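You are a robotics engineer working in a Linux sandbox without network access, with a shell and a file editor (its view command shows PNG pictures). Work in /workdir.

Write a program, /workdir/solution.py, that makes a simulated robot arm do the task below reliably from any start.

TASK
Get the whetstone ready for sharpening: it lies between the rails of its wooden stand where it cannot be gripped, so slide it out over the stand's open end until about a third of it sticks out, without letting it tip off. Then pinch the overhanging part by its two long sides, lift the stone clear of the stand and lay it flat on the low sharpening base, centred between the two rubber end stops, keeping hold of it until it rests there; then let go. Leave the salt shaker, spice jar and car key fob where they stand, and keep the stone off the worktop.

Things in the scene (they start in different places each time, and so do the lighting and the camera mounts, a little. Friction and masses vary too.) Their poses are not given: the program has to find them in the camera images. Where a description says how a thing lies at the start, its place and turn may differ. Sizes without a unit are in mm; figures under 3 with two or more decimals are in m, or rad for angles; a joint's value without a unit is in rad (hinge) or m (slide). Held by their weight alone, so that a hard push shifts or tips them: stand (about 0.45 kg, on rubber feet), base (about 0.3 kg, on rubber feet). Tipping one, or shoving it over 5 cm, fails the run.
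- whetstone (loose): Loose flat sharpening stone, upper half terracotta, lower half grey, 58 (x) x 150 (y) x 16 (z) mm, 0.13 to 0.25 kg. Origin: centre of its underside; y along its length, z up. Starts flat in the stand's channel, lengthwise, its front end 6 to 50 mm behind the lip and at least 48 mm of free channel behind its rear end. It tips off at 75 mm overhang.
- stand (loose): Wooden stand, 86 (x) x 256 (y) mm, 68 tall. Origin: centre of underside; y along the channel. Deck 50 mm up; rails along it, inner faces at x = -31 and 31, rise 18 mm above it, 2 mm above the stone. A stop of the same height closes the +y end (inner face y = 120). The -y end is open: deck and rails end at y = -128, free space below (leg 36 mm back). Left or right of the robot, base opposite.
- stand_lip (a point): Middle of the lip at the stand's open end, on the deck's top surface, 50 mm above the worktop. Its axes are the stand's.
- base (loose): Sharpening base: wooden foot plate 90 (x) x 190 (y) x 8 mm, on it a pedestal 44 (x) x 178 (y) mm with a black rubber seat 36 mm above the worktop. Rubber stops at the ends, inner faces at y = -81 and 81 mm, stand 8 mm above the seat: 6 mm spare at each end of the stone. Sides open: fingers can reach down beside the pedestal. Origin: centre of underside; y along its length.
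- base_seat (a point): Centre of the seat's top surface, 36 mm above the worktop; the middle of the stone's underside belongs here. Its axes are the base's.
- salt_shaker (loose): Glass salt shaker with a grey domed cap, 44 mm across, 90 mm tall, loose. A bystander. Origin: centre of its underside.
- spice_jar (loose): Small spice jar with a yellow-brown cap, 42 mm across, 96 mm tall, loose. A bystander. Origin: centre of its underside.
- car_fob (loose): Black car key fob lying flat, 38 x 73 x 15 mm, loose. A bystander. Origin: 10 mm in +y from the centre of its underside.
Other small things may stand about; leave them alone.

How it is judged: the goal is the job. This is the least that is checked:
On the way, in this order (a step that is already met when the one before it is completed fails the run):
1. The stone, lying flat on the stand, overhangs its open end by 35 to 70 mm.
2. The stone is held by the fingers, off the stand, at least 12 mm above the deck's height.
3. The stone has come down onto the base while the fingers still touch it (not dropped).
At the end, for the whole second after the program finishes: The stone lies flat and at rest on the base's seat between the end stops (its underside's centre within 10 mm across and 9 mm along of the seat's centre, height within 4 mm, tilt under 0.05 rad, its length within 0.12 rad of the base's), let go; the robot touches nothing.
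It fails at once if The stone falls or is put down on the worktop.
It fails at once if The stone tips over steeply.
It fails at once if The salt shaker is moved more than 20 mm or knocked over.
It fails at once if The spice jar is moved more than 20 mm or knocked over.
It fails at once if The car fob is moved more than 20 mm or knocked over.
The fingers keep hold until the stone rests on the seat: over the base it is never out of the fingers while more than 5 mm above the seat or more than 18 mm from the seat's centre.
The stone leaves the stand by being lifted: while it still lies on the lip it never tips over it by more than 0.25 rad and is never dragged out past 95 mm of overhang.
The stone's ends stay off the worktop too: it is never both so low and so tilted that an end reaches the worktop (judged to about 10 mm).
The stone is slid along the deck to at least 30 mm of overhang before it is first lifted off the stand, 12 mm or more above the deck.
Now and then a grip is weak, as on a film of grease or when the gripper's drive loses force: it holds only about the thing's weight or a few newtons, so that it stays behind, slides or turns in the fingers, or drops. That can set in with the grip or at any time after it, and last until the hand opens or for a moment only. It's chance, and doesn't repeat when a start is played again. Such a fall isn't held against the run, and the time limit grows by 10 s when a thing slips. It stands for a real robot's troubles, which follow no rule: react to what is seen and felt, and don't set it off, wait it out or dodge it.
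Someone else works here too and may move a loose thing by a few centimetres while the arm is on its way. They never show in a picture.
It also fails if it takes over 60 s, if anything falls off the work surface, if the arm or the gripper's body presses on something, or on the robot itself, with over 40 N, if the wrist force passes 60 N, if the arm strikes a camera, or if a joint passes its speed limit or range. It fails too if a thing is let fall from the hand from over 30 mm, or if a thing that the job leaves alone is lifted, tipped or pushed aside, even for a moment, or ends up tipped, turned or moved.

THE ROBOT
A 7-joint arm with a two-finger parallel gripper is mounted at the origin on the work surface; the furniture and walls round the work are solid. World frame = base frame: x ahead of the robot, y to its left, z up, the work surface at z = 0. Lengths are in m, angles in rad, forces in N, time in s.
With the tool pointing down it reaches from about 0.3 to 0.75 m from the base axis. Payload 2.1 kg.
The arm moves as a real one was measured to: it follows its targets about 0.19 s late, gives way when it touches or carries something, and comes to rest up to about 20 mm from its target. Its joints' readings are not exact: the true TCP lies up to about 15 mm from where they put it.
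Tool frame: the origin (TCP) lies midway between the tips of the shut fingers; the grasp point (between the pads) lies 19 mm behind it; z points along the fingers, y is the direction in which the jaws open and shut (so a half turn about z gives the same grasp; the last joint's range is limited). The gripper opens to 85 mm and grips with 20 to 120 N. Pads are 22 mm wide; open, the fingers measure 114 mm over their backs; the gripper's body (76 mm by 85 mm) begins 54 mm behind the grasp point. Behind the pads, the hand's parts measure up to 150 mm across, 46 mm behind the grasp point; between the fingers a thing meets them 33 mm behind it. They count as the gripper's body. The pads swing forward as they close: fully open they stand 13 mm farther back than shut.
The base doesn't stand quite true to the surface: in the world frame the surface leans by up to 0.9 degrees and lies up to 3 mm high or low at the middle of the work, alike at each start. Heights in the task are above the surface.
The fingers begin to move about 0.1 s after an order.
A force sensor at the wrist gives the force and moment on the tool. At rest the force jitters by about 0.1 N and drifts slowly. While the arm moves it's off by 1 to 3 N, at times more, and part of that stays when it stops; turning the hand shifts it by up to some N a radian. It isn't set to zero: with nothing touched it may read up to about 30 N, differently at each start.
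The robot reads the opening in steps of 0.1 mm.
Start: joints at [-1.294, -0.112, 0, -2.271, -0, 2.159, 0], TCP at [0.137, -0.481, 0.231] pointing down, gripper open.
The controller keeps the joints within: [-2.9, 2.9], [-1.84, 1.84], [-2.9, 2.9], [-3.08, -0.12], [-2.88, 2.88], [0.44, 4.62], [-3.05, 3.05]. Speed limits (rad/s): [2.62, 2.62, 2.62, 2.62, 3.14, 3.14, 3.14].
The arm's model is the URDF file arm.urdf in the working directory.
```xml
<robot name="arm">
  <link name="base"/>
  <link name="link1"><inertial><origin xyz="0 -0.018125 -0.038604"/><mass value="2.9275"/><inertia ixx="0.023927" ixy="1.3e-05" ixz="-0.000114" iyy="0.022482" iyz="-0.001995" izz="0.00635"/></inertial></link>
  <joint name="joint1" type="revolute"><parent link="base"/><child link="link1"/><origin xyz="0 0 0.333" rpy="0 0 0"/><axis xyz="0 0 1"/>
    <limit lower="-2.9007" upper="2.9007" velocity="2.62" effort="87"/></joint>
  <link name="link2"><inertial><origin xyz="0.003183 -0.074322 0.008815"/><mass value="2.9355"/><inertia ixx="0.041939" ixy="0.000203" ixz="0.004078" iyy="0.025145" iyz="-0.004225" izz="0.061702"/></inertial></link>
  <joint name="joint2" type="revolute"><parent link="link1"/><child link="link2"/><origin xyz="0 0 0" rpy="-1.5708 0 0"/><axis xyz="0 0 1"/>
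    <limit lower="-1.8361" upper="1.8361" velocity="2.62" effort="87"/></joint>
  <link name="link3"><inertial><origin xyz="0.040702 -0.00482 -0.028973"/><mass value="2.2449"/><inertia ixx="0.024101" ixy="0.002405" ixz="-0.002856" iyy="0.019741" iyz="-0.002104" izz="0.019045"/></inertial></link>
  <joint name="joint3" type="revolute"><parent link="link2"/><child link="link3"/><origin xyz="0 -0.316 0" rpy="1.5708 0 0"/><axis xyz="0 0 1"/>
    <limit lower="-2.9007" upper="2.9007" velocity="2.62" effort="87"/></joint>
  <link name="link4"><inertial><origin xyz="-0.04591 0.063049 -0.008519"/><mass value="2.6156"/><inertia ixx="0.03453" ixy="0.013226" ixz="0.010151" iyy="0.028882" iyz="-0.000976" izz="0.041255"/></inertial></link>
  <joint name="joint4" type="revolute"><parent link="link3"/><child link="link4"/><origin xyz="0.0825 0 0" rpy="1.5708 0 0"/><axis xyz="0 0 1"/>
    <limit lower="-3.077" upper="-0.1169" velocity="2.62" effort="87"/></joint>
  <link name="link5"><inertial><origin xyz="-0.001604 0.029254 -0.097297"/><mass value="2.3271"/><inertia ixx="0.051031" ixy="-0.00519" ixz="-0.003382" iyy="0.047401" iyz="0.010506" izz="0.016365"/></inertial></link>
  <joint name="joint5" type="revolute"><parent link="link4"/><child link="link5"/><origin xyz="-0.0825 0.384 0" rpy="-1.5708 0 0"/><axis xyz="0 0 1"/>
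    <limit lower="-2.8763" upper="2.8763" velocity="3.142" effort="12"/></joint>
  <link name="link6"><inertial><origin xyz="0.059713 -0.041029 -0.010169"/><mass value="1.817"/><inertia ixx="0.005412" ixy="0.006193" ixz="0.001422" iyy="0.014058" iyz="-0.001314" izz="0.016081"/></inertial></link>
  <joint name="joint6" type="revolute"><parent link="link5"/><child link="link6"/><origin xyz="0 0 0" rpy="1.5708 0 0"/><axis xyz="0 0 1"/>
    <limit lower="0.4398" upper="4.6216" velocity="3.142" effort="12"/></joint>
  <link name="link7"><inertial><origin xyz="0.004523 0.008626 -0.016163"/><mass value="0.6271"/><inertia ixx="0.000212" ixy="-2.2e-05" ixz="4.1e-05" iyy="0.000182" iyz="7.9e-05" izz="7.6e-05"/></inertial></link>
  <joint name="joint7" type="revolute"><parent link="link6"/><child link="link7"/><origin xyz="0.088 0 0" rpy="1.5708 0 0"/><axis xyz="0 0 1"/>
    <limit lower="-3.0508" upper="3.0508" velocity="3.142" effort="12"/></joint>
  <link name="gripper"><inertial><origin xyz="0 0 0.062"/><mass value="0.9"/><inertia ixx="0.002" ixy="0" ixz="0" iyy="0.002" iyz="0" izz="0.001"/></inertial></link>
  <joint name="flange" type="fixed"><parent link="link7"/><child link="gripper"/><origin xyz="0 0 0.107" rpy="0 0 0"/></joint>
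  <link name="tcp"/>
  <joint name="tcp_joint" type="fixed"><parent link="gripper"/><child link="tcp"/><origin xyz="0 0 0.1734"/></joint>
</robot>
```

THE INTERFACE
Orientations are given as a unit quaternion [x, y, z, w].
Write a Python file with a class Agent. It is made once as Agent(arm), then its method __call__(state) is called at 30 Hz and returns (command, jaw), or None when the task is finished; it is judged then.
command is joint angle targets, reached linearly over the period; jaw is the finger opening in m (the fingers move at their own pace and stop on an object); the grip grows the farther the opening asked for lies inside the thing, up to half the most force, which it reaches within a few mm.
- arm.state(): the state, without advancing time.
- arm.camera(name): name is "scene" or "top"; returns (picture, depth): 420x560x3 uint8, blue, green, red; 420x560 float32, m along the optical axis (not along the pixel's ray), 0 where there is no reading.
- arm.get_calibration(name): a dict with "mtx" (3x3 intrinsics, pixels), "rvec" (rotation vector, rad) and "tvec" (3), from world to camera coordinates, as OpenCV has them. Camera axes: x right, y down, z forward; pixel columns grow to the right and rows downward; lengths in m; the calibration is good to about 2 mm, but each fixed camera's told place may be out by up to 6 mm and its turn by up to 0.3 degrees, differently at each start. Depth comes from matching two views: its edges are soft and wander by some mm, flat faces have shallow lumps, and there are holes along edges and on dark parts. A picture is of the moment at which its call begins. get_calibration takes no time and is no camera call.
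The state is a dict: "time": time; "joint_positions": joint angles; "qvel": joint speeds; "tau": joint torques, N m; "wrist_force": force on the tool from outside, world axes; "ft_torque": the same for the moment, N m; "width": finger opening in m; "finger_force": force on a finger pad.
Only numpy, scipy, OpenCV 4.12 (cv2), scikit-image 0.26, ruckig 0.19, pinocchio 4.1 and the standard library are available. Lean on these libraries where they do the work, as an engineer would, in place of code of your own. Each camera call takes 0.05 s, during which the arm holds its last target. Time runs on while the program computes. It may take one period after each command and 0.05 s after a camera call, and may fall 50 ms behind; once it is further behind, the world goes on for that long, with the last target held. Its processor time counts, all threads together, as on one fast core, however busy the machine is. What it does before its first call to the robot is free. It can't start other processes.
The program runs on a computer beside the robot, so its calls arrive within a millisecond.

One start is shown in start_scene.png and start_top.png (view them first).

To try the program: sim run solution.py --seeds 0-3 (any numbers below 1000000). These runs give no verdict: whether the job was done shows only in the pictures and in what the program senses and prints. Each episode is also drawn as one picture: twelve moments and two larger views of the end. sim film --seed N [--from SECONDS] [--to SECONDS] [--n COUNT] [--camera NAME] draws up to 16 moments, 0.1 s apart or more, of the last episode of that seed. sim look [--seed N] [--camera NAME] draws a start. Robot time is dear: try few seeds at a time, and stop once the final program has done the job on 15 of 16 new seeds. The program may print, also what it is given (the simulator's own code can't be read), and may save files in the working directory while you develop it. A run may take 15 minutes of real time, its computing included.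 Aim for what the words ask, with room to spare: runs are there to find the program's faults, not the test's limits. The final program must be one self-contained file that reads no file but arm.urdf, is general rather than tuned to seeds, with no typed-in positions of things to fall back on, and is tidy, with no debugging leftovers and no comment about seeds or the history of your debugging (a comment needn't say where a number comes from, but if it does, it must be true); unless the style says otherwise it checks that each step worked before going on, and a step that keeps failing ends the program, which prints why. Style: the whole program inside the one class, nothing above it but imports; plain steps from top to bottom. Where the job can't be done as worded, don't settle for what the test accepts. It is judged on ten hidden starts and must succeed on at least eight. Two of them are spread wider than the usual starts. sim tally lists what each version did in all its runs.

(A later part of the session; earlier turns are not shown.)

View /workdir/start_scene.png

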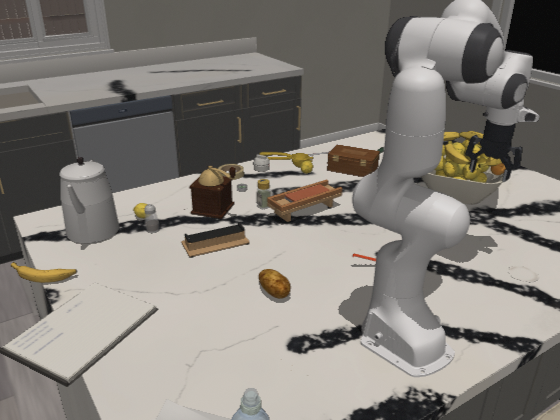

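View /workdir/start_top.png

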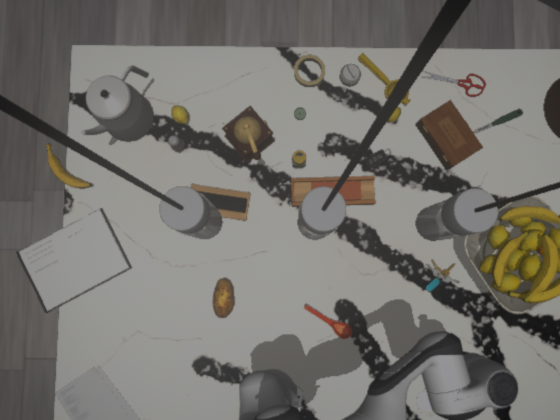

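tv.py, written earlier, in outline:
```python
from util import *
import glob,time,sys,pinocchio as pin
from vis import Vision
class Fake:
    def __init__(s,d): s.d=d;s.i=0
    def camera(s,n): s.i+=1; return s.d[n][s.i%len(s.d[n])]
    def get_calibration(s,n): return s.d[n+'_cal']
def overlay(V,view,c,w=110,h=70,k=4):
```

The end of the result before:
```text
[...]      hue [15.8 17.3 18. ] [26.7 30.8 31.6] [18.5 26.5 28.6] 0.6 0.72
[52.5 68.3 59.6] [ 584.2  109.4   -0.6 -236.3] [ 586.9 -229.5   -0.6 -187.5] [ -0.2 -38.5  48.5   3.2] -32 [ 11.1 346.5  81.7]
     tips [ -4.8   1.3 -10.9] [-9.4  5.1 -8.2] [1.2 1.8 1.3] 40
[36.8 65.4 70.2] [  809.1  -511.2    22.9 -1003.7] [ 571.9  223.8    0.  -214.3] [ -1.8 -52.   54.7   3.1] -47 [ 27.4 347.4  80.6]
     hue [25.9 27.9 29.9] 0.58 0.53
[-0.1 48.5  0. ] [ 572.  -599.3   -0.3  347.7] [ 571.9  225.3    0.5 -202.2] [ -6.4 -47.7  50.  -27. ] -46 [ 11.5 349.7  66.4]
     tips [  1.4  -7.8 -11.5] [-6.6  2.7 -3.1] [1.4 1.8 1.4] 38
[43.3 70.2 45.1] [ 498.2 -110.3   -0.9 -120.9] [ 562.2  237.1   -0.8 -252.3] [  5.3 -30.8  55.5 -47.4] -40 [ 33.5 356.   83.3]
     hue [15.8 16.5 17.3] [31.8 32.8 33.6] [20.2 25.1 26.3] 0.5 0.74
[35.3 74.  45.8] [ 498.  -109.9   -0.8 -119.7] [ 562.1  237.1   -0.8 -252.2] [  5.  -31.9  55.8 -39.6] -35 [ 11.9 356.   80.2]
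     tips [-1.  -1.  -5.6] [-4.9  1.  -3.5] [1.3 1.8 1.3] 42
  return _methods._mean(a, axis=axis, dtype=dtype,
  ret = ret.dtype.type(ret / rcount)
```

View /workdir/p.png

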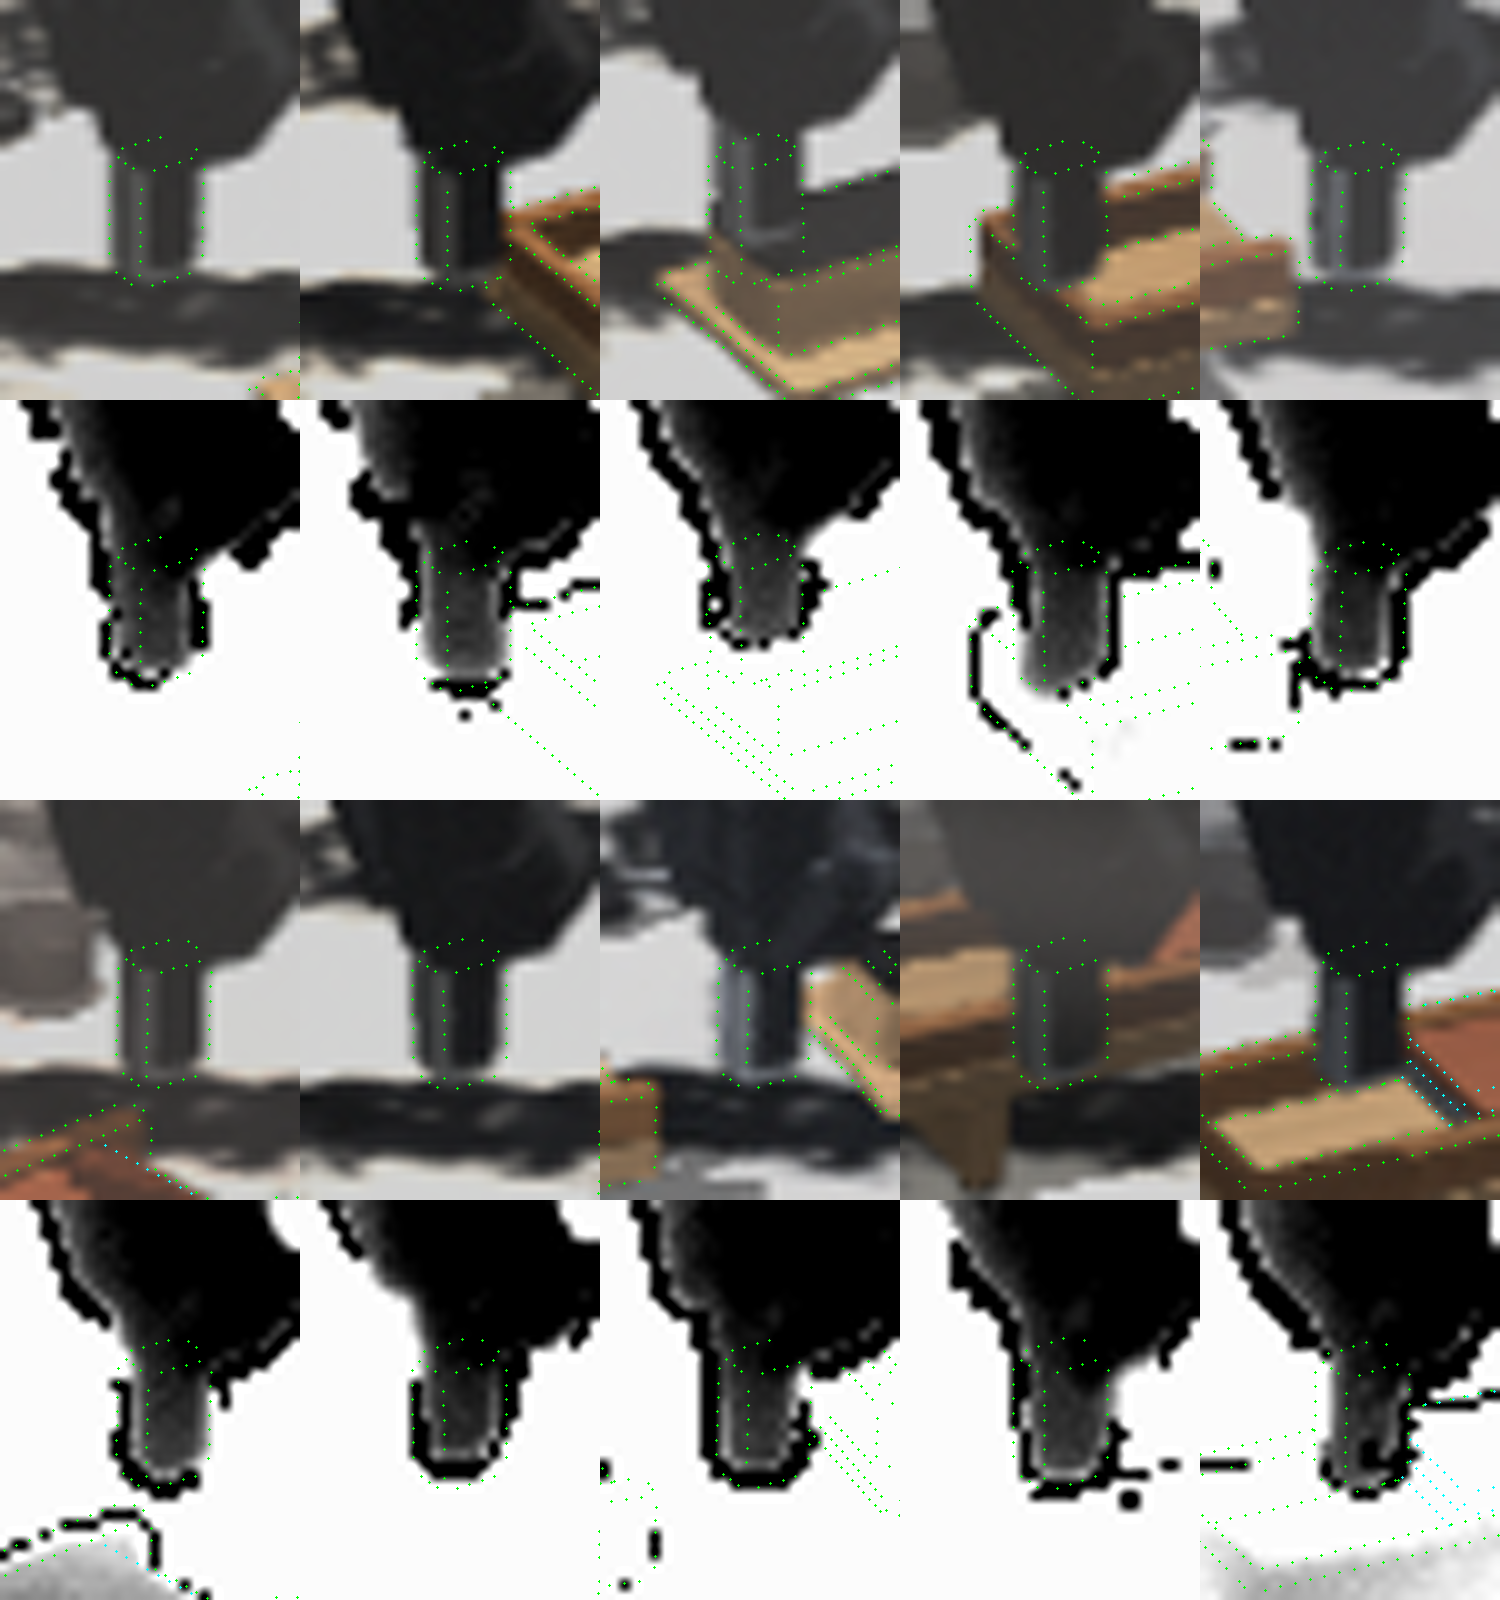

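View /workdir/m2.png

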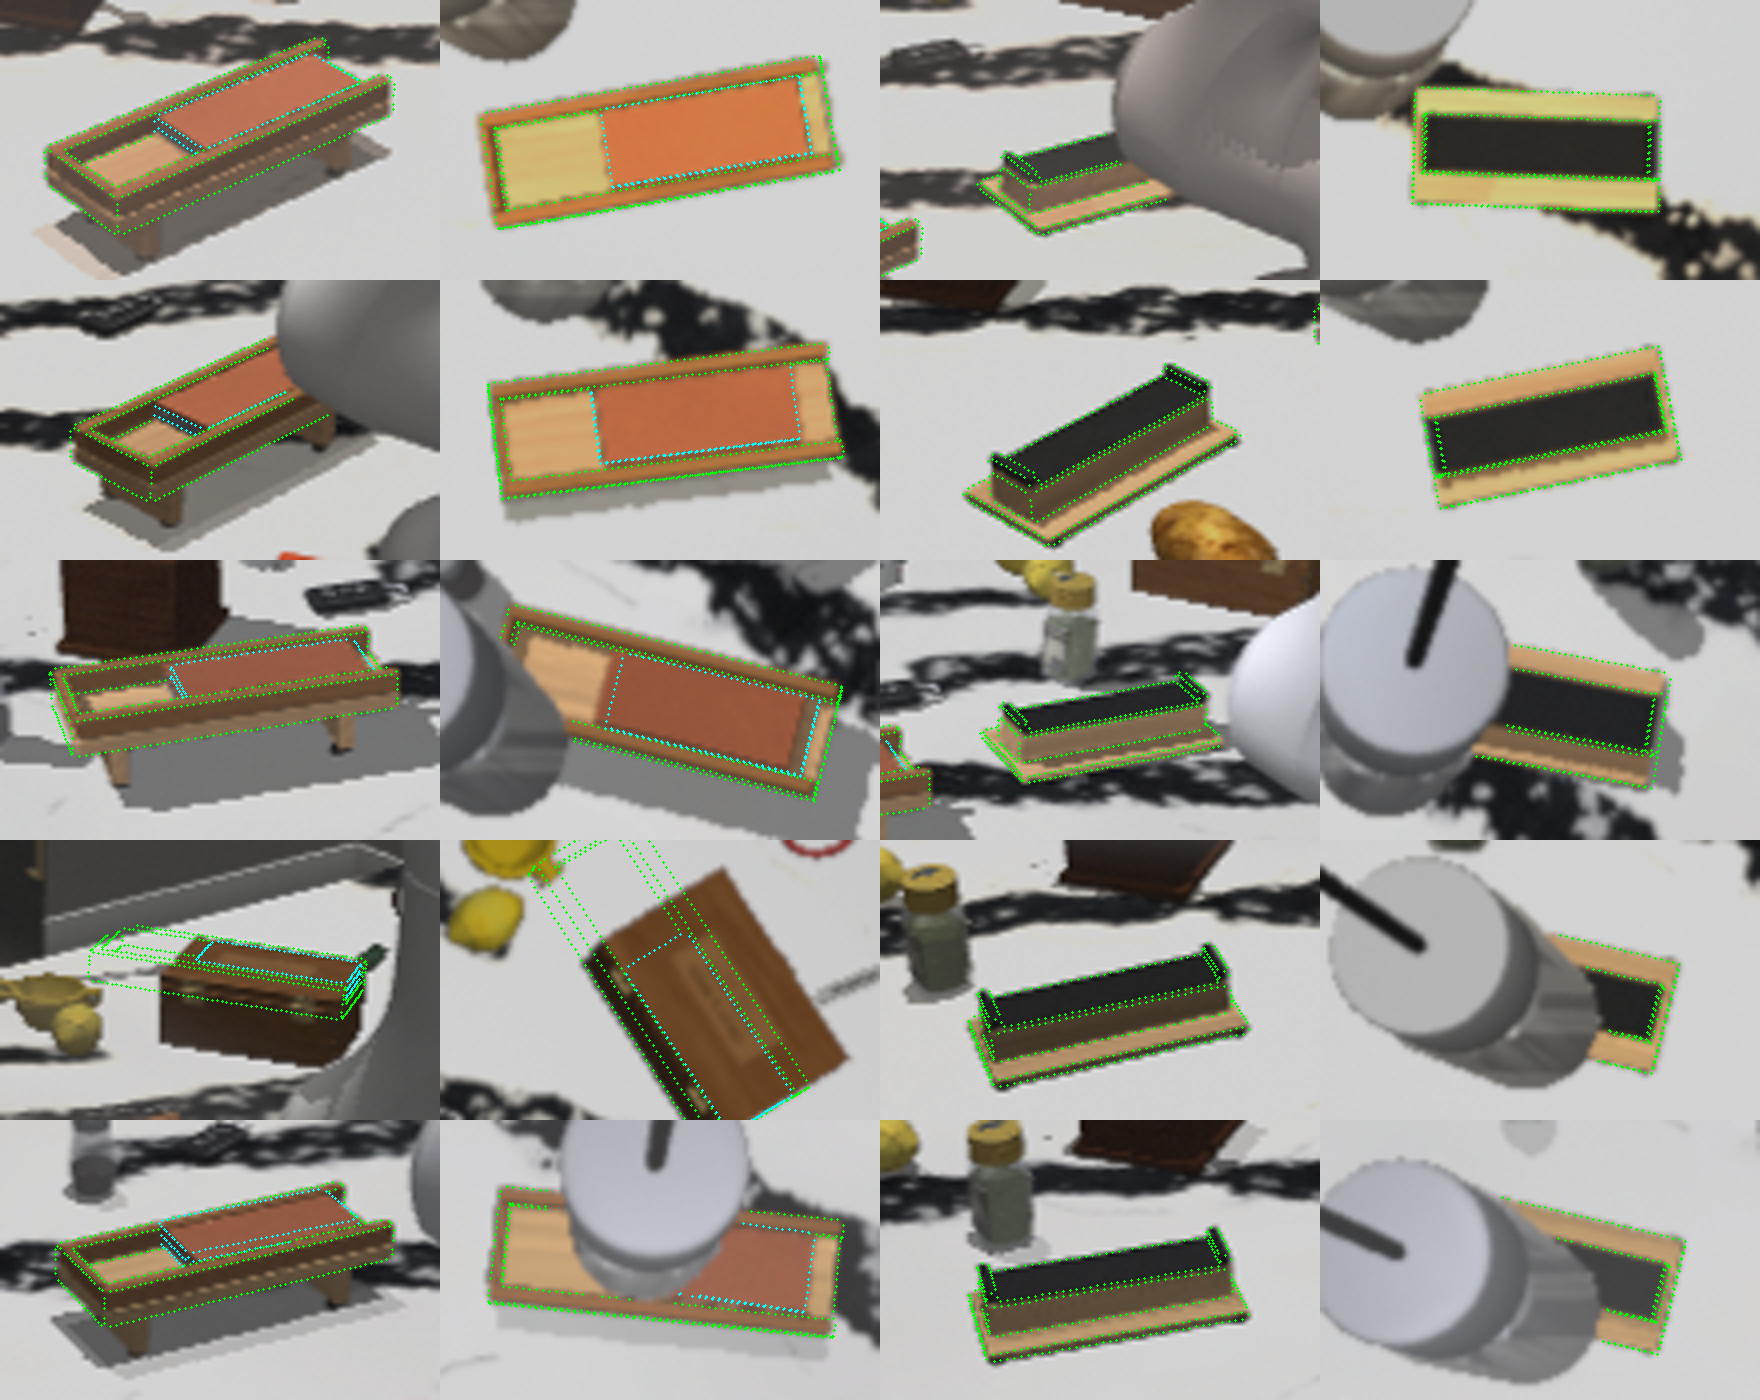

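```bash
cd /workdir; cat > solution.py <<'E'
from collections import deque

import cv2
import numpy as np
import pinocchio as pin


class Agent:
    """Slides the whetstone out over the stand's lip, picks it up there and lays it on the base.

    The steps are generators: every `yield` is one control period. Poses are in the worktop frame,
    which is the scene camera's idea of the world, levelled so that the worktop is z = 0.
    """

    class Setback(Exception):
        """A step did not work."""

    PERIOD = 1 / 30

    # Boxes (x0, x1, y0, y1, z0, z1, material) in mm, in each thing's frame. Material 0 only hides things.
    SHAPES = {
        "stand": [(-43, 43, -128, 128, 38, 50, 1), (-43, -31, -128, 128, 50, 68, 1),
                  (31, 43, -128, 128, 50, 68, 1), (-31, 31, 120, 128, 50, 68, 1)],
        "base": [(-45, 45, -95, 95, 2, 8, 2), (-22, 22, -89, 89, 8, 32, 2), (-22, 22, -89, 89, 32, 36, 3),
                 (-22, 22, -89, -81, 36, 44, 3), (-22, 22, 81, 89, 36, 44, 3)],
        "stone": [(-29, 29, -75, 75, 0, 8, 4), (-29, 29, -75, 75, 8, 16, 5)],
        "shut tips": [(-11, 11, -7.5, 7.5, -28, 0, 6), (-14, 14, -11, 11, -60, -28, 0)],
        "fingers": [(-15, 15, -42, -27, -45, 0, 0), (-15, 15, 27, 42, -45, 0, 0), (-22, 22, -65, 65, -150, -45, 0)],
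    }
    LIP, DECK, RAIL_TOP, SEAT = -0.128, 0.050, 0.068, 0.036
    STONE_WIDTH, STONE_HALF, STONE_TOP = 0.058, 0.075, 0.016
    PAD_HALF, JAW_OPEN = 0.011, 0.085
    OVERHANG = 0.053
    GRIP_FROM_LIP = 0.021
    GRIP_DEPTH = 0.011  # TCP below the stone's underside

    # How far a guessed pose may be off: x, y, z, roll, pitch, yaw in the thing's frame.
    ON_WORKTOP = (0.02, 0.02, 0.0015, 1e-4, 1e-4, 0.1)
    IN_CHANNEL = (1e-4, 0.01, 1e-4, 1e-4, 1e-4, 1e-4)
    IN_HAND = (0.006, 0.01, 0.004, 0.1, 0.01, 0.02)
    ANYHOW = (0.02, 0.02, 0.01, 0.1, 0.1, 0.1)

    # The arm's servo, identified from its joint torques: springs and dampers at the joints and the flange.
    JOINT_SPRING, FLANGE_SPRING = (40, 30, 50, 25, 35, 25, 10), (400, 400, 400, 15, 15, 15)
    JOINT_DAMPER, FLANGE_DAMPER = (4, 6, 5, 5, 3, 2, 1), (37, 37, 37, 2, 2, 2)
    FRICTION = (1.1, 1.1, 1.0, 1.0, 0.8, 0.85, 0.45)

    def __init__(self, arm):
        cv2.setNumThreads(1)
        self.model = pin.buildModelFromUrdf("arm.urdf")
        self.data = self.model.createData()
        self.tcp, self.flange = self.model.getFrameId("tcp"), self.model.getFrameId("gripper")
        self.boxes = {name: np.array(boxes) * ([0.001] * 6 + [1]) for name, boxes in self.SHAPES.items()}
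        self.edges = {name: self.sample_edges(boxes) for name, boxes in self.boxes.items()}
        self.cameras, self.pose = {}, {}
        self.arm = arm
        self.state = arm.state()
        self.joints = np.array(self.state["joint_positions"])
        self.recent_joints = deque([self.joints] * 4, maxlen=4)
        self.recent_forces = deque(maxlen=4)
        self.integral = np.zeros(7)
        self.jaw = self.JAW_OPEN
        self.steps = self.job()

    def __call__(self, state):
        self.state = state
        self.recent_forces.append(np.array(state["wrist_force"]))
        try:
            next(self.steps)
        except StopIteration:
            return None
        except self.Setback as reason:
            print(f"Giving up: {reason}")
            return None
        return self.servo(), self.jaw

    # ---------------------------------------------------------------- the job

    def job(self):
        self.survey()
        yield from self.slide_out()
        yield from self.pinch_overhang()
        yield from self.lift()
        yield from self.carry()
        yield from self.lay_down()
        yield from self.let_go()

    def slide_out(self):
        self.jaw = 0.0
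        yield from self.travel(self.behind_stone(0.16))
        yield from self.move(self.behind_stone(0.115))
        yield from self.wait(0.4)
        self.look()
        self.track("stand")
        self.find_stone_in_channel()
        self.calibrate_hand()
        yield from self.move(self.behind_stone(0.082))
        yield from self.wait(0.2)
        touched = yield from self.feel(self.behind_stone(self.DECK - 0.012), 0.025, 3.0)
        self.note("deck", touched, self.pose["stand"].actInv(self.hand()).translation * 1e3)
        self.shift_frame([0, 0, self.DECK - self.pose["stand"].actInv(self.hand()).translation[2]])
        yield from self.move(self.behind_stone(self.DECK + 0.006))
        yield from self.wait(0.2)
        end = self.LIP - self.OVERHANG + 2 * self.STONE_HALF + self.PAD_HALF
        touched = yield from self.feel(self.hand_over(self.pose["stand"], end, self.DECK + 0.006), 0.05, 6.0)
        self.note("push", touched)
        yield from self.wait(0.2)
        yield from self.move(self.hand_over(self.pose["stand"], end + 0.006, self.DECK + 0.008))
        yield from self.move(self.hand_over(self.pose["stand"], end + 0.006, 0.095))

    def pinch_overhang(self):
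        self.jaw = self.JAW_OPEN
        yield from self.move(self.hand_over(self.pose["stand"], self.LIP - self.GRIP_FROM_LIP, 0.095))
        yield from self.wait(0.3)
        self.look()
        self.track("stand")
        self.find_stone_in_channel()
        self.note("overhang", self.overhang() * 1e3)
        yield from self.move(self.hand_over(self.pose["stand"], self.LIP - self.GRIP_FROM_LIP, 0.075))
        touched = yield from self.feel(self.hand_over(self.pose["stand"], self.LIP - self.GRIP_FROM_LIP, self.DECK - self.GRIP_DEPTH), 0.04, 4.0)
        yield from self.wait(0.3)
        self.unloaded = self.force()
        for self.jaw in np.linspace(0.072, 0.045, 24):
            yield
        yield from self.wait(0.3)
        self.note("grip", touched, self.state["width"], self.state["finger_force"], self.force() - self.unloaded)
        self.grip = self.hand().actInv(self.pose["stone"])

    def lift(self):
        yield from self.move(self.raised(0.02), 0.04)
        yield from self.move(self.raised(0.025), 0.1)
        yield from self.wait(0.3)
        self.look()
        self.find_stone_in_hand()
        self.track("base")

    def carry(self):
        yield from self.move(self.over_seat(0.095), 0.25)
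        yield from self.move(self.over_seat(0.065))

    def lay_down(self):
        for _ in range(3):
            yield from self.wait(0.4)
            self.look()
            self.find_stone_in_hand()
            self.track("base")
            off = self.pose["base"].actInv(self.pose["stone"])
            self.note("over base", off)
            yield from self.move(self.over_seat(0.056))
            if np.abs(off.translation[:2]).max() < 0.003:
                break
        yield from self.wait(0.2)
        touched = yield from self.feel(self.over_seat(self.SEAT - 0.012), 0.015, 3.5)
        self.note("touchdown", touched, self.pose["base"].actInv(self.hand() * self.grip))
        yield from self.wait(0.2)
        self.look()
        self.find_stone_in_hand()
        self.note("seated", self.pose["base"].actInv(self.pose["stone"]))

    def let_go(self):
        for self.jaw in np.linspace(0.056, 0.08, 15):
            yield
        yield from self.wait(0.3)
        yield from self.move(self.raised(0.1))
        yield from self.wait(0.3)
        self.look()
        self.fit({"stone": self.ANYHOW, "base": self.ON_WORKTOP})
        self.note("final", self.pose["base"].actInv(self.pose["stone"]))

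    def note(self, *a):
        pass

    # ---------------------------------------------------------------- where the hand should go

    @staticmethod
    def flat_pose(x, y, z, yaw):
        return pin.SE3(pin.rpy.rpyToMatrix(0, 0, yaw), np.array([x, y, z], float))

    def hand_over(self, thing, along, height):
        """The hand pointing down over a thing's centre line, its jaws opening across the thing."""
        turns = [pin.rpy.rpyToMatrix(np.pi, 0, yaw) for yaw in (-np.pi / 2, np.pi / 2)]
        poses = [thing * pin.SE3(turn, np.array([0, along, height])) for turn in turns]
        return min(poses, key=lambda pose: np.linalg.norm(pin.log3(self.goal().rotation.T @ pose.rotation)))

    def overhang(self):
        return self.LIP + self.STONE_HALF - self.pose["stand"].actInv(self.pose["stone"]).translation[1]

    def behind_stone(self, height):
        rear = self.LIP - self.overhang() + 2 * self.STONE_HALF
        return self.hand_over(self.pose["stand"], min((rear + 0.120) / 2, rear + 0.03), height)

    def over_seat(self, height):
        """The hand's pose that holds the stone level over the seat, its underside at this height."""
        poses = [self.pose["base"] * self.flat_pose(0, 0, height, yaw) * self.grip.inverse() for yaw in (0, np.pi)]
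        return min(poses, key=lambda pose: np.linalg.norm(pin.log3(self.goal().rotation.T @ pose.rotation)))

    def raised(self, height):
        return self.flat_pose(0, 0, height, 0) * self.goal()

    # ---------------------------------------------------------------- moving and feeling

    def forward(self, joints):
        pin.framesForwardKinematics(self.model, self.data, joints)
        return self.frame.actInv(self.data.oMf[self.tcp])

    def hand(self):
        return self.forward(np.array(self.state["joint_positions"]))

    def goal(self):
        return self.forward(self.joints)

    def shift_frame(self, offset):
        """Take in that the hand is really at `offset` from where its joints put it."""
        self.frame = self.frame * self.flat_pose(*offset, 0).inverse()

    def force(self):
        return np.mean(self.recent_forces, axis=0)

    def inverse(self, pose):
        joints = self.joints.copy()
        for _ in range(40):
            error = pin.log6(self.forward(joints).actInv(pose)).vector
            if np.linalg.norm(error) < 1e-5:
                break
            jacobian = pin.computeFrameJacobian(self.model, self.data, joints, self.tcp, pin.LOCAL)
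            jacobian[:, 2] = 0  # the elbow stays upright
            step = np.linalg.lstsq(jacobian, error, rcond=1e-4)[0]
            joints += step / max(1, np.abs(step).max() / 0.3)
        margin = np.minimum(joints - self.model.lowerPositionLimit, self.model.upperPositionLimit - joints)
        if np.linalg.norm(error) > 1e-3 or margin.min() < 0.05:
            raise self.Setback(f"the hand cannot reach {pose.translation.round(3)}")
        return joints

    def servo(self):
        """Joint targets that make up for the servo's lag, friction and sag."""
        joints = np.array(self.state["joint_positions"])
        self.recent_joints.append(self.joints)
        due, older, old, new = self.recent_joints
        error, speed, push = due - joints, (new - old) / self.PERIOD, (new - 2 * old + older) / self.PERIOD ** 2
        jacobian = pin.computeFrameJacobian(self.model, self.data, joints, self.flange, pin.LOCAL_WORLD_ALIGNED)
        spring = np.diag(self.JOINT_SPRING) + jacobian.T @ np.diag(self.FLANGE_SPRING) @ jacobian
        damper = np.diag(self.JOINT_DAMPER) + jacobian.T @ np.diag(self.FLANGE_DAMPER) @ jacobian
        self.integral = np.clip(self.integral + 2.0 * self.PERIOD * spring @ error, -2.5, 2.5)
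        torque = (damper @ speed + pin.crba(self.model, self.data, joints) @ push.clip(-8, 8) + self.integral
                  + 0.75 * np.multiply(self.FRICTION, np.tanh((speed + 2.5 * error) / 0.01)))
        return new + error + np.linalg.solve(spring, torque)

    def wait(self, seconds):
        for _ in range(round(seconds / self.PERIOD)):
            yield

    def ease(self, seconds):
        u = np.linspace(0, 1, int(seconds / self.PERIOD) + 2)[1:]
        return u ** 3 * (10 - 15 * u + 6 * u * u)

    def between(self, start, end, share):
        turn = pin.exp3(share * pin.log3(start.rotation.T @ end.rotation))
        return pin.SE3(start.rotation @ turn, start.translation + share * (end.translation - start.translation))

    def travel(self, pose):
        """A long move, straight in joint space."""
        start, end = self.joints, self.inverse(pose)
        for share in self.ease(0.7 + 0.7 * np.abs(end - start).max()):
            self.joints = start + share * (end - start)
            yield

    def move(self, pose, speed=0.2):
        """A straight move of the hand."""
        start = self.goal()
        step = start.actInv(pose)
        size = max(np.linalg.norm(step.translation), 0.2 * np.linalg.norm(pin.log3(step.rotation)))
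        for share in self.ease(max(size / speed, 0.2 + 2.6 * np.sqrt(size))):
            self.joints = self.inverse(self.between(start, pose, share))
            yield

    def feel(self, pose, speed, limit):
        """Move slowly until the wrist feels `limit` newtons against the motion; says whether it did."""
        start, before = self.goal(), self.force()
        way = pose.translation - start.translation
        length, done, pace, lag = np.linalg.norm(way), 0.0, 0.0, 4
        while lag:
            pace = min(speed, pace + 0.15 * self.PERIOD, np.sqrt(0.2 * (length - done)))
            done = min(length, done + pace * self.PERIOD)
            lag -= done == length
            self.joints = self.inverse(self.between(start, pose, done / length))
            yield
            if (before - np.mean(list(self.recent_forces)[-2:], axis=0)) @ way / length > limit:
                done = (self.hand().translation - start.translation) @ way / length
                self.joints = self.inverse(self.between(start, pose, done / length))
                self.recent_joints.extend([self.joints] * 4)
                return True
        return False

    # ---------------------------------------------------------------- finding the things

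    def survey(self):
        """Find the stand, the base and the stone, and bring the two cameras into line on them."""
        self.look()
        self.frame = self.cameras["scene"]["worktop"]
        for name in ("stand", "base"):
            self.pose[name] = self.detect(name)
        local = self.local(self.pose["stand"], self.points)
        middle = (np.abs(local - [0, 0, 0.066]) < [0.018, 0.02, 0.012]).all(1)
        if middle.sum() < 10:
            raise self.Setback("no stone is seen on the stand")
        self.stone_colour = np.median(self.hsv[middle], axis=0)
        self.pose["stone"] = self.pose["stand"] * self.flat_pose(0, self.stone_along(-0.06, 0.06), self.DECK, 0)
        self.fit({"stand": self.ON_WORKTOP, "base": self.ON_WORKTOP}, align=True)
        self.gather_points()
        # The stone starts nearer the open end; where that is too close to call, the stop decides.
        closed_end = -self.stone_along(-0.06, 0.06)
        if abs(closed_end) < 0.015:
            x, y, z = self.local(self.pose["stand"], self.points).T
            closed_end = y[(np.abs(x) < 0.02) & (np.abs(np.abs(y) - 0.124) < 0.008) & (np.abs(z - 0.068) < 0.007)].sum()
        if closed_end < 0:
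            self.pose["stand"] = self.pose["stand"] * self.flat_pose(0, 0, 0, np.pi)
        self.find_stone_in_channel()
        self.fit({"stand": self.ON_WORKTOP, "base": self.ON_WORKTOP}, align=True)
        self.find_stone_in_channel()

    def detect(self, name, near=None):
        """A rough pose of the stand or the base, from heights and colours in plan view."""
        z, (hue, saturation, value) = self.points[:, 2], self.hsv.T
        wooden = (hue < 50) & (saturation > 0.2) & (value > 0.15)
        if name == "stand":
            size, on, neutral = (0.086, 0.256), (z > 0.035) & (z < 0.078) & wooden, z > 0.08
        else:
            size, on = (0.044, 0.178), (z > 0.026) & (z < 0.05) & (value < 0.5) & (saturation < 0.4)
            neutral = (z > 0.055) | ((z > 0.012) & wooden)
        counts = on | ~neutral
        share, pose = self.match(self.points[counts], np.where(on[counts], 1, -1), *size, near)
        if share < 0.12 and near is None:
            raise self.Setback(f"the {name} is not seen")
        return pose

    def track(self, name):
        """Refresh the pose of the stand or the base, which someone may have moved."""
        guesses, results = [self.pose[name], self.detect(name, self.pose[name])], []
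        if np.abs(pin.log6(guesses[0].actInv(guesses[1])).vector / [1, 1, 1, 10, 10, 10]).max() < 0.006:
            guesses.pop()
        for guess in guesses:
            self.pose[name] = guess
            results.append((self.fit({name: self.ON_WORKTOP}), self.pose[name]))
        self.pose[name] = max(results, key=lambda result: result[0])[1]
        self.note("track", name, self.pose[name], [round(r[0]) for r in results])

    def stone_along(self, low, high):
        """Where along the stand's centre line the stone's terracotta top is seen."""
        x, y = np.meshgrid(np.linspace(-0.016, 0.016, 5), np.arange(low - self.STONE_HALF, high + self.STONE_HALF, 0.001))
        strip = np.dstack([x, y, np.full_like(x, self.DECK + self.STONE_TOP)]).reshape(-1, 3)
        votes = 0
        for view in self.views:
            pixels, depth = self.project(view, self.local(self.pose["stand"].inverse(), strip))
            seen = self.sample(view["depth"], pixels[None], cv2.INTER_NEAREST)[0]
            stony = self.terracotta(self.sample(view["picture"], pixels[None]))[0] * (seen < depth + 0.015)
            votes = votes + ((2 * stony - 1) * (seen > depth - 0.025)).reshape(x.shape).sum(1)
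        return low + 0.001 * np.convolve(votes, np.ones(round(2000 * self.STONE_HALF)), "valid").argmax()

    def find_stone_in_channel(self):
        self.pose["stone"] = self.pose["stand"] * self.flat_pose(0, self.stone_along(-0.135, 0.045), self.DECK, 0)
        self.note("along", self.overhang() * 1e3)
        self.fit({"stone": self.IN_CHANNEL}, (1, 1))
        self.note("along", self.overhang() * 1e3)

    def find_stone_in_hand(self):
        self.pose["fingers"], self.pose["stone"] = self.hand(), self.hand() * self.grip
        score = self.fit({"stone": self.IN_HAND})
        del self.pose["fingers"]
        self.note("in hand", self.grip.actInv(self.hand().actInv(self.pose["stone"])), score)
        self.grip = self.hand().actInv(self.pose["stone"])

    def calibrate_hand(self):
        """Find the shut fingertips in the scene picture and correct the arm's idea of where they are."""
        hand, view = self.hand(), self.views[0]
        near = self.points[(np.abs(self.points - hand.translation - [0, 0, 0.02]) < [0.035, 0.035, 0.05]).all(1)]
        if len(near) < 20:
            raise self.Setback("the fingertips are not seen")
        results = []
        self.pose["shut tips"] = hand
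        depth = self.project(view, hand.translation[None])[1][0]
        view["outline"] = np.where(view["depth"] == 0, 0.5, view["depth"] < depth + 0.03).astype(np.float32)
        self.fit({"shut tips": (0.015, 0.015, 0.015, 1e-4, 1e-4, 1e-4)}, (6, 4, 2, 1, 1))
        offset = self.pose["shut tips"].translation - hand.translation
        self.note("tips", offset * 1e3)
        del self.pose["shut tips"]
        self.shift_frame(offset)

    # ---------------------------------------------------------------- pictures

    def look(self):
        self.views = []
        for name in ("scene", "top"):
            pictures, depths = map(np.array, zip(*[self.arm.camera(name) for _ in range(2)]))
            picture = pictures.mean(0, dtype=np.float32)
            depth = depths.sum(0) / np.maximum((depths > 0).sum(0), 1).astype(np.float32)
            if name not in self.cameras:
                self.cameras[name] = self.level_camera(name, picture, depth)
            self.views.append(dict(self.cameras[name], picture=picture / self.cameras[name]["white"], depth=depth))
        self.state = self.arm.state()
        self.gather_points()

    def level_camera(self, name, picture, depth):
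        """A camera's pose over the worktop plane as it measures it, and the worktop's colour as its white."""
        calibration = self.arm.get_calibration(name)
        lens = np.array(calibration["mtx"])
        pose = pin.SE3(cv2.Rodrigues(np.array(calibration["rvec"]))[0], np.ravel(calibration["tvec"])).inverse()
        v, u = np.indices(depth.shape)
        rays = (np.dstack([u, v, np.ones_like(u)]) @ np.linalg.inv(lens).T).astype(np.float32)
        points, middle = self.local(pose.inverse(), rays * depth[..., None]), np.array([0.5, 0, 0])
        near = (np.abs(points - middle) < [0.25, 0.45, 0.025]).all(-1)
        terms, heights = (points[near] - middle) * [1, 1, 0] + [0, 0, 1], points[near][:, 2]
        flat = np.ones(len(heights), bool)
        for band in (0.012, 0.008, 0.006, 0.006):
            plane = np.linalg.lstsq(terms[flat], heights[flat], rcond=None)[0]
            flat = np.abs(terms @ plane - heights) < band
        turn = pin.exp3(np.array([plane[1], -plane[0], 0]))
        worktop = pin.SE3(turn, middle + [0, 0, plane[2]] - turn @ middle)
        white = np.percentile(picture[near][flat], 70, axis=0).astype(np.float32)
        return dict(name=name, lens=lens, rays=rays, pose=worktop.actInv(pose), worktop=worktop, white=white)

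    def gather_points(self):
        """Both cameras' points low over the work area, with their hue, saturation and value."""
        points, colours = [], []
        for view in self.views:
            cloud = cv2.transform(view["rays"] * view["depth"][..., None], view["pose"].homogeneous[:3])
            keep = cv2.inRange(cloud, (0.05, -0.75, -0.015), (0.95, 0.75, 0.3)) > 0
            points.append(cloud[keep])
            colours.append(view["picture"][keep])
        self.points = np.vstack(points)
        self.hsv = cv2.cvtColor(np.vstack(colours)[None], cv2.COLOR_BGR2HSV)[0]

    def terracotta(self, picture):
        """How much like the stone's top each pixel is, from 0 to 1."""
        hsv = cv2.cvtColor(picture, cv2.COLOR_BGR2HSV)
        hue, saturation, _ = self.stone_colour
        like = (np.clip((hue + 8 - hsv[..., 0]) / 5, 0, 1) * np.clip(3 * hsv[..., 1] / saturation - 1.2, 0, 1))
        return (like * (hsv[..., 2] > 0.15)).astype(np.float32)

    @staticmethod
    def local(pose, points):
        return (points - pose.translation) @ pose.rotation

    def project(self, view, points):
        local = self.local(view["pose"], points)
        return (local @ view["lens"].T)[:, :2] / local[:, 2:], local[:, 2]

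    @staticmethod
    def sample(image, pixels, how=cv2.INTER_LINEAR):
        return cv2.remap(image, pixels.astype(np.float32), None, how)

    def match(self, points, votes, width, length, near=None):
        """The rectangle within reach that best covers the points voting 1 and avoids those voting -1."""
        cell = 0.005
        if near is None:
            low, shape, yaws = np.array([0.05, -0.75]), (180, 300), np.arange(-18, 18) * np.pi / 36
        else:
            low, shape = near.translation[:2] - 45 * cell, (90, 90)
            yaws = pin.rpy.matrixToRpy(near.rotation)[2] + np.arange(-6, 7) * 0.07
        cells = np.floor((points[:, :2] - low) / cell + 0.5).astype(int)
        keep = ((cells >= 0) & (cells < shape)).all(1)
        index, total = np.ravel_multi_index(cells[keep].T, shape), np.prod(shape)
        plan = np.bincount(index, votes[keep], total) / np.maximum(np.bincount(index, None, total), 1)
        plan = plan.reshape(shape).astype(np.float32)
        places = np.dstack(np.indices(shape)) * cell + low
        reachable = (np.linalg.norm(places, axis=2) < 0.8).astype(np.uint8)
        half = int(np.hypot(width, length) / 2 / cell) + 5
        x, y = np.mgrid[-half:half + 1, -half:half + 1] * cell
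        results = []
        for yaw in yaws:
            across, along = x * np.cos(yaw) + y * np.sin(yaw), y * np.cos(yaw) - x * np.sin(yaw)
            outside = np.maximum(np.abs(across) - width / 2, np.abs(along) - length / 2)
            inside = np.clip(0.5 - outside / cell, 0, 1).astype(np.float32)
            rim = (np.abs(outside - 0.015) < 0.01).astype(np.float32)
            score = (cv2.filter2D(plan, -1, inside, borderType=cv2.BORDER_CONSTANT)
                     - cv2.filter2D(np.maximum(plan, 0), -1, rim, borderType=cv2.BORDER_CONSTANT))
            _, best, _, (column, row) = cv2.minMaxLoc(score, reachable)
            results.append((best / inside.sum(), self.flat_pose(*places[row, column], 0, yaw)))
        return max(results, key=lambda result: result[0])

    # ---------------------------------------------------------------- fitting the box models to the pictures

    @staticmethod
    def sample_edges(boxes):
        """Points every 5 mm along the boxes' edges, and the edges' directions there."""
        points, directions = [], []
        for box in boxes[boxes[:, 6] > 0]:
            span = box[:6].reshape(3, 2)
            for axis in range(3):
                along = np.linspace(*span[axis], int(np.ptp(span[axis]) / 0.005) + 2)[1:-1]
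                points += [np.roll([s, a, b], axis) for s in along for a in span[axis - 2] for b in span[axis - 1]]
                directions += [np.eye(3)[axis]] * 4 * len(along)
        return np.array(points), np.array(directions)

    def cast(self, view, pixels):
        """Depth, face normal and material of the modelled surface seen at each pixel, and the pixel's ray."""
        rays = np.c_[pixels, np.ones(len(pixels))] @ (view["pose"].rotation @ np.linalg.inv(view["lens"])).T
        depth, normal, material = np.full(len(rays), 9.0), np.zeros((len(rays), 3)), np.full(len(rays), -1)
        for name, pose in self.pose.items():
            origin, slowness = pose.actInv(view["pose"].translation), 1 / (pose.rotation.T @ rays.T + 1e-12)
            for box in self.boxes[name]:
                a, b = (box[0:6:2] - origin)[:, None] * slowness, (box[1:6:2] - origin)[:, None] * slowness
                entry = np.minimum(a, b)
                near = entry.max(0)
                hit = (near < np.maximum(a, b).min(0)) & (near < depth)
                depth[hit], material[hit], normal[hit] = near[hit], box[6], pose.rotation.T[entry[:, hit].argmax(0)]
        return depth, normal, material, rays

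    def face_terms(self, view, name, reach):
        """Points on a thing's faces, their normals, the measured shifts along these and their spreads; and a score."""
        outline = self.project(view, self.local(self.pose[name].inverse(), self.edges[name][0]))[0]
        (u0, v0), (u1, v1) = np.clip([outline.min(0), outline.max(0) + 1], 0, view["depth"].shape[::-1]).astype(int)
        pixels = np.mgrid[u0:u1, v0:v1].reshape(2, -1).T
        pixels = pixels[pixels.sum(1) % 2 == 0]
        depth, normal, material, rays = self.cast(view, pixels)
        error = view["depth"][pixels[:, 1], pixels[:, 0]] - depth
        own = np.isin(material, self.boxes[name][:, 6]) & (material > 0)
        score = (np.abs(error[own]) < 0.01).sum() - 2 * (error[own] > 0.02).sum()
        keep = own & (np.abs(error) < reach)
        slope, error = (normal * rays).sum(1)[keep], error[keep]
        spread = 0.012 * np.maximum(np.abs(slope), 0.5) * np.hypot(1, error / 0.008)
        return view["pose"].translation + rays[keep] * depth[keep, None], normal[keep], error * slope, spread, score

    def edge_terms(self, view, name, reach):
        """The same for its visible edges, matched together to picture edges up to `reach` pixels away."""
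        points, directions = self.edges[name]
        points, directions = self.local(self.pose[name].inverse(), points), directions @ self.pose[name].rotation.T
        pixels, depth = self.project(view, points)
        normal = np.cross(points - view["pose"].translation, directions)
        normal /= np.linalg.norm(normal, axis=1, keepdims=True)
        step = self.project(view, points + 0.001 * normal)[0] - pixels
        pixel_size = 0.001 / np.linalg.norm(step, axis=1)
        step *= 1000 * pixel_size[:, None]
        (depth_a, normal_a, material_a, _), (depth_b, normal_b, material_b, _) = (
            self.cast(view, pixels + side * step) for side in (-0.1, 0.1))
        keep = (material_a != material_b) | (np.abs(normal_a - normal_b).sum(1) > 0.5) | (np.abs(depth_a - depth_b) > 0.01)
        keep &= (np.maximum(depth_a, depth_b) > depth - 0.002) & (material_a != 0) & (material_b != 0)
        seen = self.sample(view["depth"], pixels[:, None] + step[:, None] * [[-2], [0], [2]], cv2.INTER_NEAREST)
        keep &= seen.any(1) & ~((seen > 0) & (seen < depth[:, None] - 0.05)).any(1)
        if keep.sum() < 10:
            return points[:0], normal[:0], depth[:0], depth[:0], 0
        step, offsets = step[keep], np.arange(-40, 41) / 4
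        across = pixels[keep, None] + step[:, None] * offsets[:, None]
        profile = self.sample(view["picture"], across)
        contrast = np.sqrt(np.linalg.norm(np.roll(profile, 3, 1) - np.roll(profile, -3, 1), axis=2))
        # An edge of the stone's terracotta or of the fingertips counts most where that really ends.
        if name in ("stone", "shut tips"):
            material, cue = (5, self.terracotta(profile)) if name == "stone" else (6, self.sample(view["outline"], across))
            side = (material_a[keep] == material) * 1 - (material_b[keep] == material)
            ending = np.maximum(side[:, None] * (np.roll(cue, 5, 1) - np.roll(cue, -5, 1)), 0)
            contrast = (contrast + 0.1) * (0.4 + ending)
        shifts = np.mgrid[-reach:reach + 0.1:0.5, -reach:reach + 0.1:0.5].reshape(2, -1)
        votes = np.take_along_axis(contrast, np.round(4 * step @ shifts).astype(int) + 40, 1).mean(0)
        agreed = step @ shifts[:, (votes - 0.001 * (shifts ** 2).sum(0)).argmax()]
        peak = (contrast >= np.roll(contrast, 1, 1)) & (contrast >= np.roll(contrast, -1, 1))
        merit = contrast * peak * np.exp(-((offsets - agreed[:, None]) / 1.5) ** 2)
        shift, strength = offsets[merit.argmax(1)], merit.max(1) + 1e-6
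        spread = 0.0012 * np.hypot(1, 0.5 / strength) * np.hypot(1, 1.5 * (shift - agreed))
        return points[keep], normal[keep], shift * pixel_size[keep], spread, 2 * contrast[:, 40].sum()

    def fit(self, spreads, schedule=(0, 0, 4, 3, 2, 1, 1), align=False):
        """Refine the named things' poses by Gauss-Newton steps, and with `align` the top camera's place too.

        `schedule` gives each step's reach for edges (0: depth only). Returns how well the pictures agree.
        """
        start = {name: self.pose[name] for name in spreads}
        prior = np.concatenate([*spreads.values(), [0.008 if align else 1e-5] * 2, [1e-5]]) ** -2.0
        drift = np.zeros(3)
        for reach in schedule:
            moved = [pin.log6(start[name].actInv(self.pose[name])).vector for name in spreads]
            matrix, vector, score = np.diag(prior), -prior * np.concatenate(moved + [drift]), 0
            for i, name in enumerate(spreads):
                pose = self.pose[name]
                for view in self.views:
                    terms = [self.face_terms(view, name, 0.02 if reach > 0 else 0.04)]
                    if reach:
                        terms.append(self.edge_terms(view, name, reach))
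                    for points, normal, shift, spread, agreement in terms:
                        rows = np.zeros((len(points), len(prior)))
                        rows[:, 6 * i:6 * i + 3] = normal @ pose.rotation
                        rows[:, 6 * i + 3:6 * i + 6] = np.cross(points - pose.translation, normal) @ pose.rotation
                        rows[:, -3:] = -normal * (view["name"] == "top")
                        matrix += rows.T @ (rows / spread[:, None] ** 2)
                        vector += rows.T @ (shift / spread ** 2)
                        score += agreement
            change = np.linalg.solve(matrix, vector)
            for i, name in enumerate(spreads):
                self.pose[name] = self.pose[name] * pin.exp6(change[6 * i:6 * i + 6])
            drift += change[-3:]
            self.cameras["top"]["pose"].translation += change[-3:]
        return score
E
cat > devtail.py <<'E'


import pickle, time
np.set_printoptions(precision=1, suppress=True, linewidth=170)
_Base = Agent
class Agent(_Base):
    def __init__(s, arm):
        s.log, s.shots, s.notes = [], [], []
        class Tap:
            state = staticmethod(arm.state); get_calibration = staticmethod(arm.get_calibration)
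            def camera(_, n):
                r = arm.camera(n); s.shots[-1].setdefault(n, []).append(r); return r
        super().__init__(Tap())
    def look(s):
        s.shots.append({'fits': []})
        super().look()
        s.shots[-1].update(state=s.state, scene_cal=s.arm.get_calibration('scene'), top_cal=s.arm.get_calibration('top'), cams={n: c['pose'].homogeneous.copy() for n, c in s.cameras.items()}, before={n: p.homogeneous.copy() for n, p in s.pose.items()}, frame=getattr(s,'frame',pin.SE3.Identity()).homogeneous.copy(), grip=(getattr(s,'grip',None) or pin.SE3.Identity()).homogeneous.copy(), colour=getattr(s,'stone_colour',None))
    def fit(s, spreads, *a, **k):
        r = super().fit(spreads, *a, **k)
        s.shots[-1]['fits'].append((list(spreads), {n: p.homogeneous.copy() for n, p in s.pose.items()}, {n: c['pose'].homogeneous.copy() for n, c in s.cameras.items()}))
        return r
    def note(s, *a):
        f = lambda x: np.r_[x.translation, pin.rpy.matrixToRpy(x.rotation)] * 1e3 if isinstance(x, pin.SE3) else round(float(x), 4) if isinstance(x, float) else x
        print(f"{s.state['time']:5.1f}", *map(f, a))
    def __call__(s, st):
        try:
            r = super().__call__(st)
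        except Exception:
            import traceback; print(traceback.format_exc()); r = None
        if r is not None:
            s.log.append((st, s.hand().homogeneous, s.forward(s.recent_joints[0]).homogeneous, s.jaw))
        if r is None or (st['time'] > 58 and not hasattr(s, 'saved')):
            s.saved = True
            fn = f'data/r_{int(time.time()*1000)%1000000000}.pkl'; print(fn)
            pickle.dump((s.log, s.shots), open(fn, 'wb'))
        return r
E
cat > tv2.py <<'E'
from util import *
import glob,time,sys,pinocchio as pin
from solution import Agent
from tv import Fake,ps
Fake.state=lambda s:s.d['state']
def overlay(V,view,c,w=110,h=70,k=4):
    pc=V.project(view,np.array([c]))[0][0].astype(int);u0,v0=max(pc[0]-w//2,0),max(pc[1]-h//2,0)
    im=np.clip(view['picture'][v0:v0+h,u0:u0+w]*210,0,255).astype(np.uint8)
    im=cv2.resize(im,None,fx=k,fy=k,interpolation=cv2.INTER_CUBIC)
    for n in V.pose:
        if n=='fingers': continue
        view.setdefault('outline',view['depth'])
        p=V.edge_terms(view,n,1)[0]
        for u,v in V.project(view,p)[0]: cv2.circle(im,(int((u-u0+.5)*k),int((v-v0+.5)*k)),1,(255,255,0) if n=='stone' else (0,255,0),-1)
    out=np.zeros((h*k,w*k,3),np.uint8);out[:im.shape[0],:im.shape[1]]=im
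    return out
if __name__=='__main__':
  for f in sorted(glob.glob('data/e2*')):
    log,shots=pickle.load(open(f,'rb'))
    A=Fake(shots[0]);V=Agent(A);V.note=lambda *a:print('   ',*[ps(x) if isinstance(x,pin.SE3) else np.round(x,1) if isinstance(x,float) else x for x in a])
    t0=time.time();V.survey();print(f,ps(V.pose['stand']),ps(V.pose['base']),time.time()-t0)
    A.d=shots[1];t0=time.time();V.look();V.track('stand');V.track('base');V.find_stone_in_channel();V.calibrate_hand();print('   ',time.time()-t0)
E
OMP_NUM_THREADS=1 python3 tv2.py
```

```text
    along -46.0
    along -44.8
    along -46.0
    along -44.7
data/e2_23576947.pkl [ 489.5  183.2   -1.1   -0.    -0.  -213.2] [ 462.  -171.3   -0.1   -0.    -0.  -164. ] 0.6533286571502686
    track stand [ 489.5  182.7   -1.1   -0.    -0.  -215.3] [1338, 1333]
    track base [ 462.  -171.6   -0.    -0.    -0.  -164.1] [2053]
    along -47.0
    along -45.2
    tips [-5.6  8.6 -1.5]
    0.18378591537475586
    along -37.0
    along -36.5
    along -37.0
    along -36.5
data/e2_23576999.pkl [ 489.6 -190.1   -0.3    0.    -0.  -108.9] [ 551.   172.6   -0.5   -0.    -0.  -229.1] 0.6133058071136475
    track stand [ 489.6 -190.    -0.3    0.    -0.  -108.8] [1307]
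    track base [ 551.1  172.5   -0.6   -0.    -0.  -229.7] [1802]
    along -36.0
    along -35.9
    tips [-1.6  8.4  0.2]
    0.14621496200561523
    along -12.0
    along -10.1
    along -12.0
    along -10.2
data/e2_23578200.pkl [514.4 194.9  -0.6  -0.   -0.  -61. ] [ 551.3 -146.9   -0.6    0.    -0.   -65.8] 0.6166250705718994
    track stand [514.4 195.3  -0.5  -0.   -0.  -61.6] [1336]
    track base [ 551.3 -146.8   -0.7    0.    -0.   -66.8] [1442]
    along -11.0
    along -9.0
    tips [-1.2  9.6 -0.7]
    0.1522078514099121
    along -21.0
    along -15.7
    along -21.0
    along -18.5
data/e2_23579630.pkl [ 502.8 -164.5   -1.8    0.     0.  -134. ] [528.7 185.5  -0.1   0.   -0.  155.3] 0.6182205677032471
    track stand [ 502.8 -164.1   -1.3    0.     0.  -133.5] [1027]
    track base [528.7 185.5  -0.1   0.   -0.  154.3] [1701]
    along -21.0
    along -17.0
    tips [-10.3   3.5  -8.8]
    0.1486983299255371
    along -43.0
    along -40.9
    along -43.0
    along -40.8
data/e2_23592762.pkl [ 597.4   84.6   -0.5    0.    -0.  -176.7] [ 562.  -268.4    0.3    0.    -0.   167.4] 0.6152007579803467
    track stand [ 597.4   84.6   -0.5    0.    -0.  -176.3] [1446]
    track base [ 562.1 -268.5    0.3    0.    -0.   168.5] [1824]
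    along -43.0
    along -41.1
    tips [-8.2  8.   0.5]
    0.15455007553100586
    along -21.0
    along -18.7
    along -21.0
    along -18.5
data/e2_23597178.pkl [444.6  99.7  -1.1  -0.   -0.  142.6] [ 487.1 -265.    -0.3    0.    -0.   -61.8] 0.6540472507476807
    track stand [444.4 100.4  -1.2  -0.   -0.  141.5] [1279]
    track base [ 487.  -265.1    0.     0.    -0.   -61.3] [1823]
    along -21.0
    along -17.5
    tips [-3.5  6.5  1.7]
    0.1531071662902832
    along -28.0
    along -27.9
    along -28.0
    along -28.3
data/e2_23600269.pkl [ 433.5 -188.2   -0.9   -0.     0.   130.4] [447.3 141.7  -1.    0.   -0.  208.1] 0.655266523361206
    track stand [ 433.8 -188.6   -1.3    0.     0.   130.4] [1399]
    track base [428.6 131.1  -1.1   0.   -0.  208. ] [1574, 1574]
    along -29.0
    along -28.2
    tips [-8.5  7.7 -1.8]
    0.1925058364868164
    along -22.0
    along -21.9
    along -22.0
    along -21.6
data/e2_23601363.pkl [ 584.3  108.2   -0.6   -0.    -0.  -235.4] [ 586.8 -230.6   -0.8   -0.    -0.  -186.1] 0.6438086032867432
    track stand [ 584.3  108.    -0.8   -0.     0.  -236.7] [1225]
    track base [ 586.8 -230.7   -0.8   -0.    -0.  -186.7] [1517]
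    along -22.0
    along -22.4
    tips [-8.5  6.4 -7.4]
    0.1597440242767334
    along -9.0
    along -4.9
    along -9.0
    along -4.0
data/e2_23605500.pkl [ 578.9 -147.    -0.1    0.    -0.  -158.5] [ 573.   224.2   -0.4   -0.    -0.  -201.2] 0.6249566078186035
    track stand [ 579.  -146.9   -0.1    0.1   -0.  -156.6] [843]
    track base [ 573.1  224.4   -0.5   -0.    -0.  -200.3] [1531]
    along -9.0
    along -6.7
    tips [-8.5  2.2 -3.1]
    0.1481609344482422
    along -22.0
    along -18.7
    along -22.0
    along -18.6
data/e2_23609980.pkl [ 497.3 -110.    -0.6    0.    -0.  -121.8] [ 561.5  237.1   -0.6   -0.    -0.  -254.2] 0.6536169052124023
    track stand [ 497.2 -109.2   -0.2    0.    -0.  -120.3] [1038]
    track base [ 561.4  237.3   -0.5   -0.    -0.  -254.4] [1667]
    along -22.0
    along -18.6
    tips [-5.1  0.1 -4.7]
    0.15391182899475098
```

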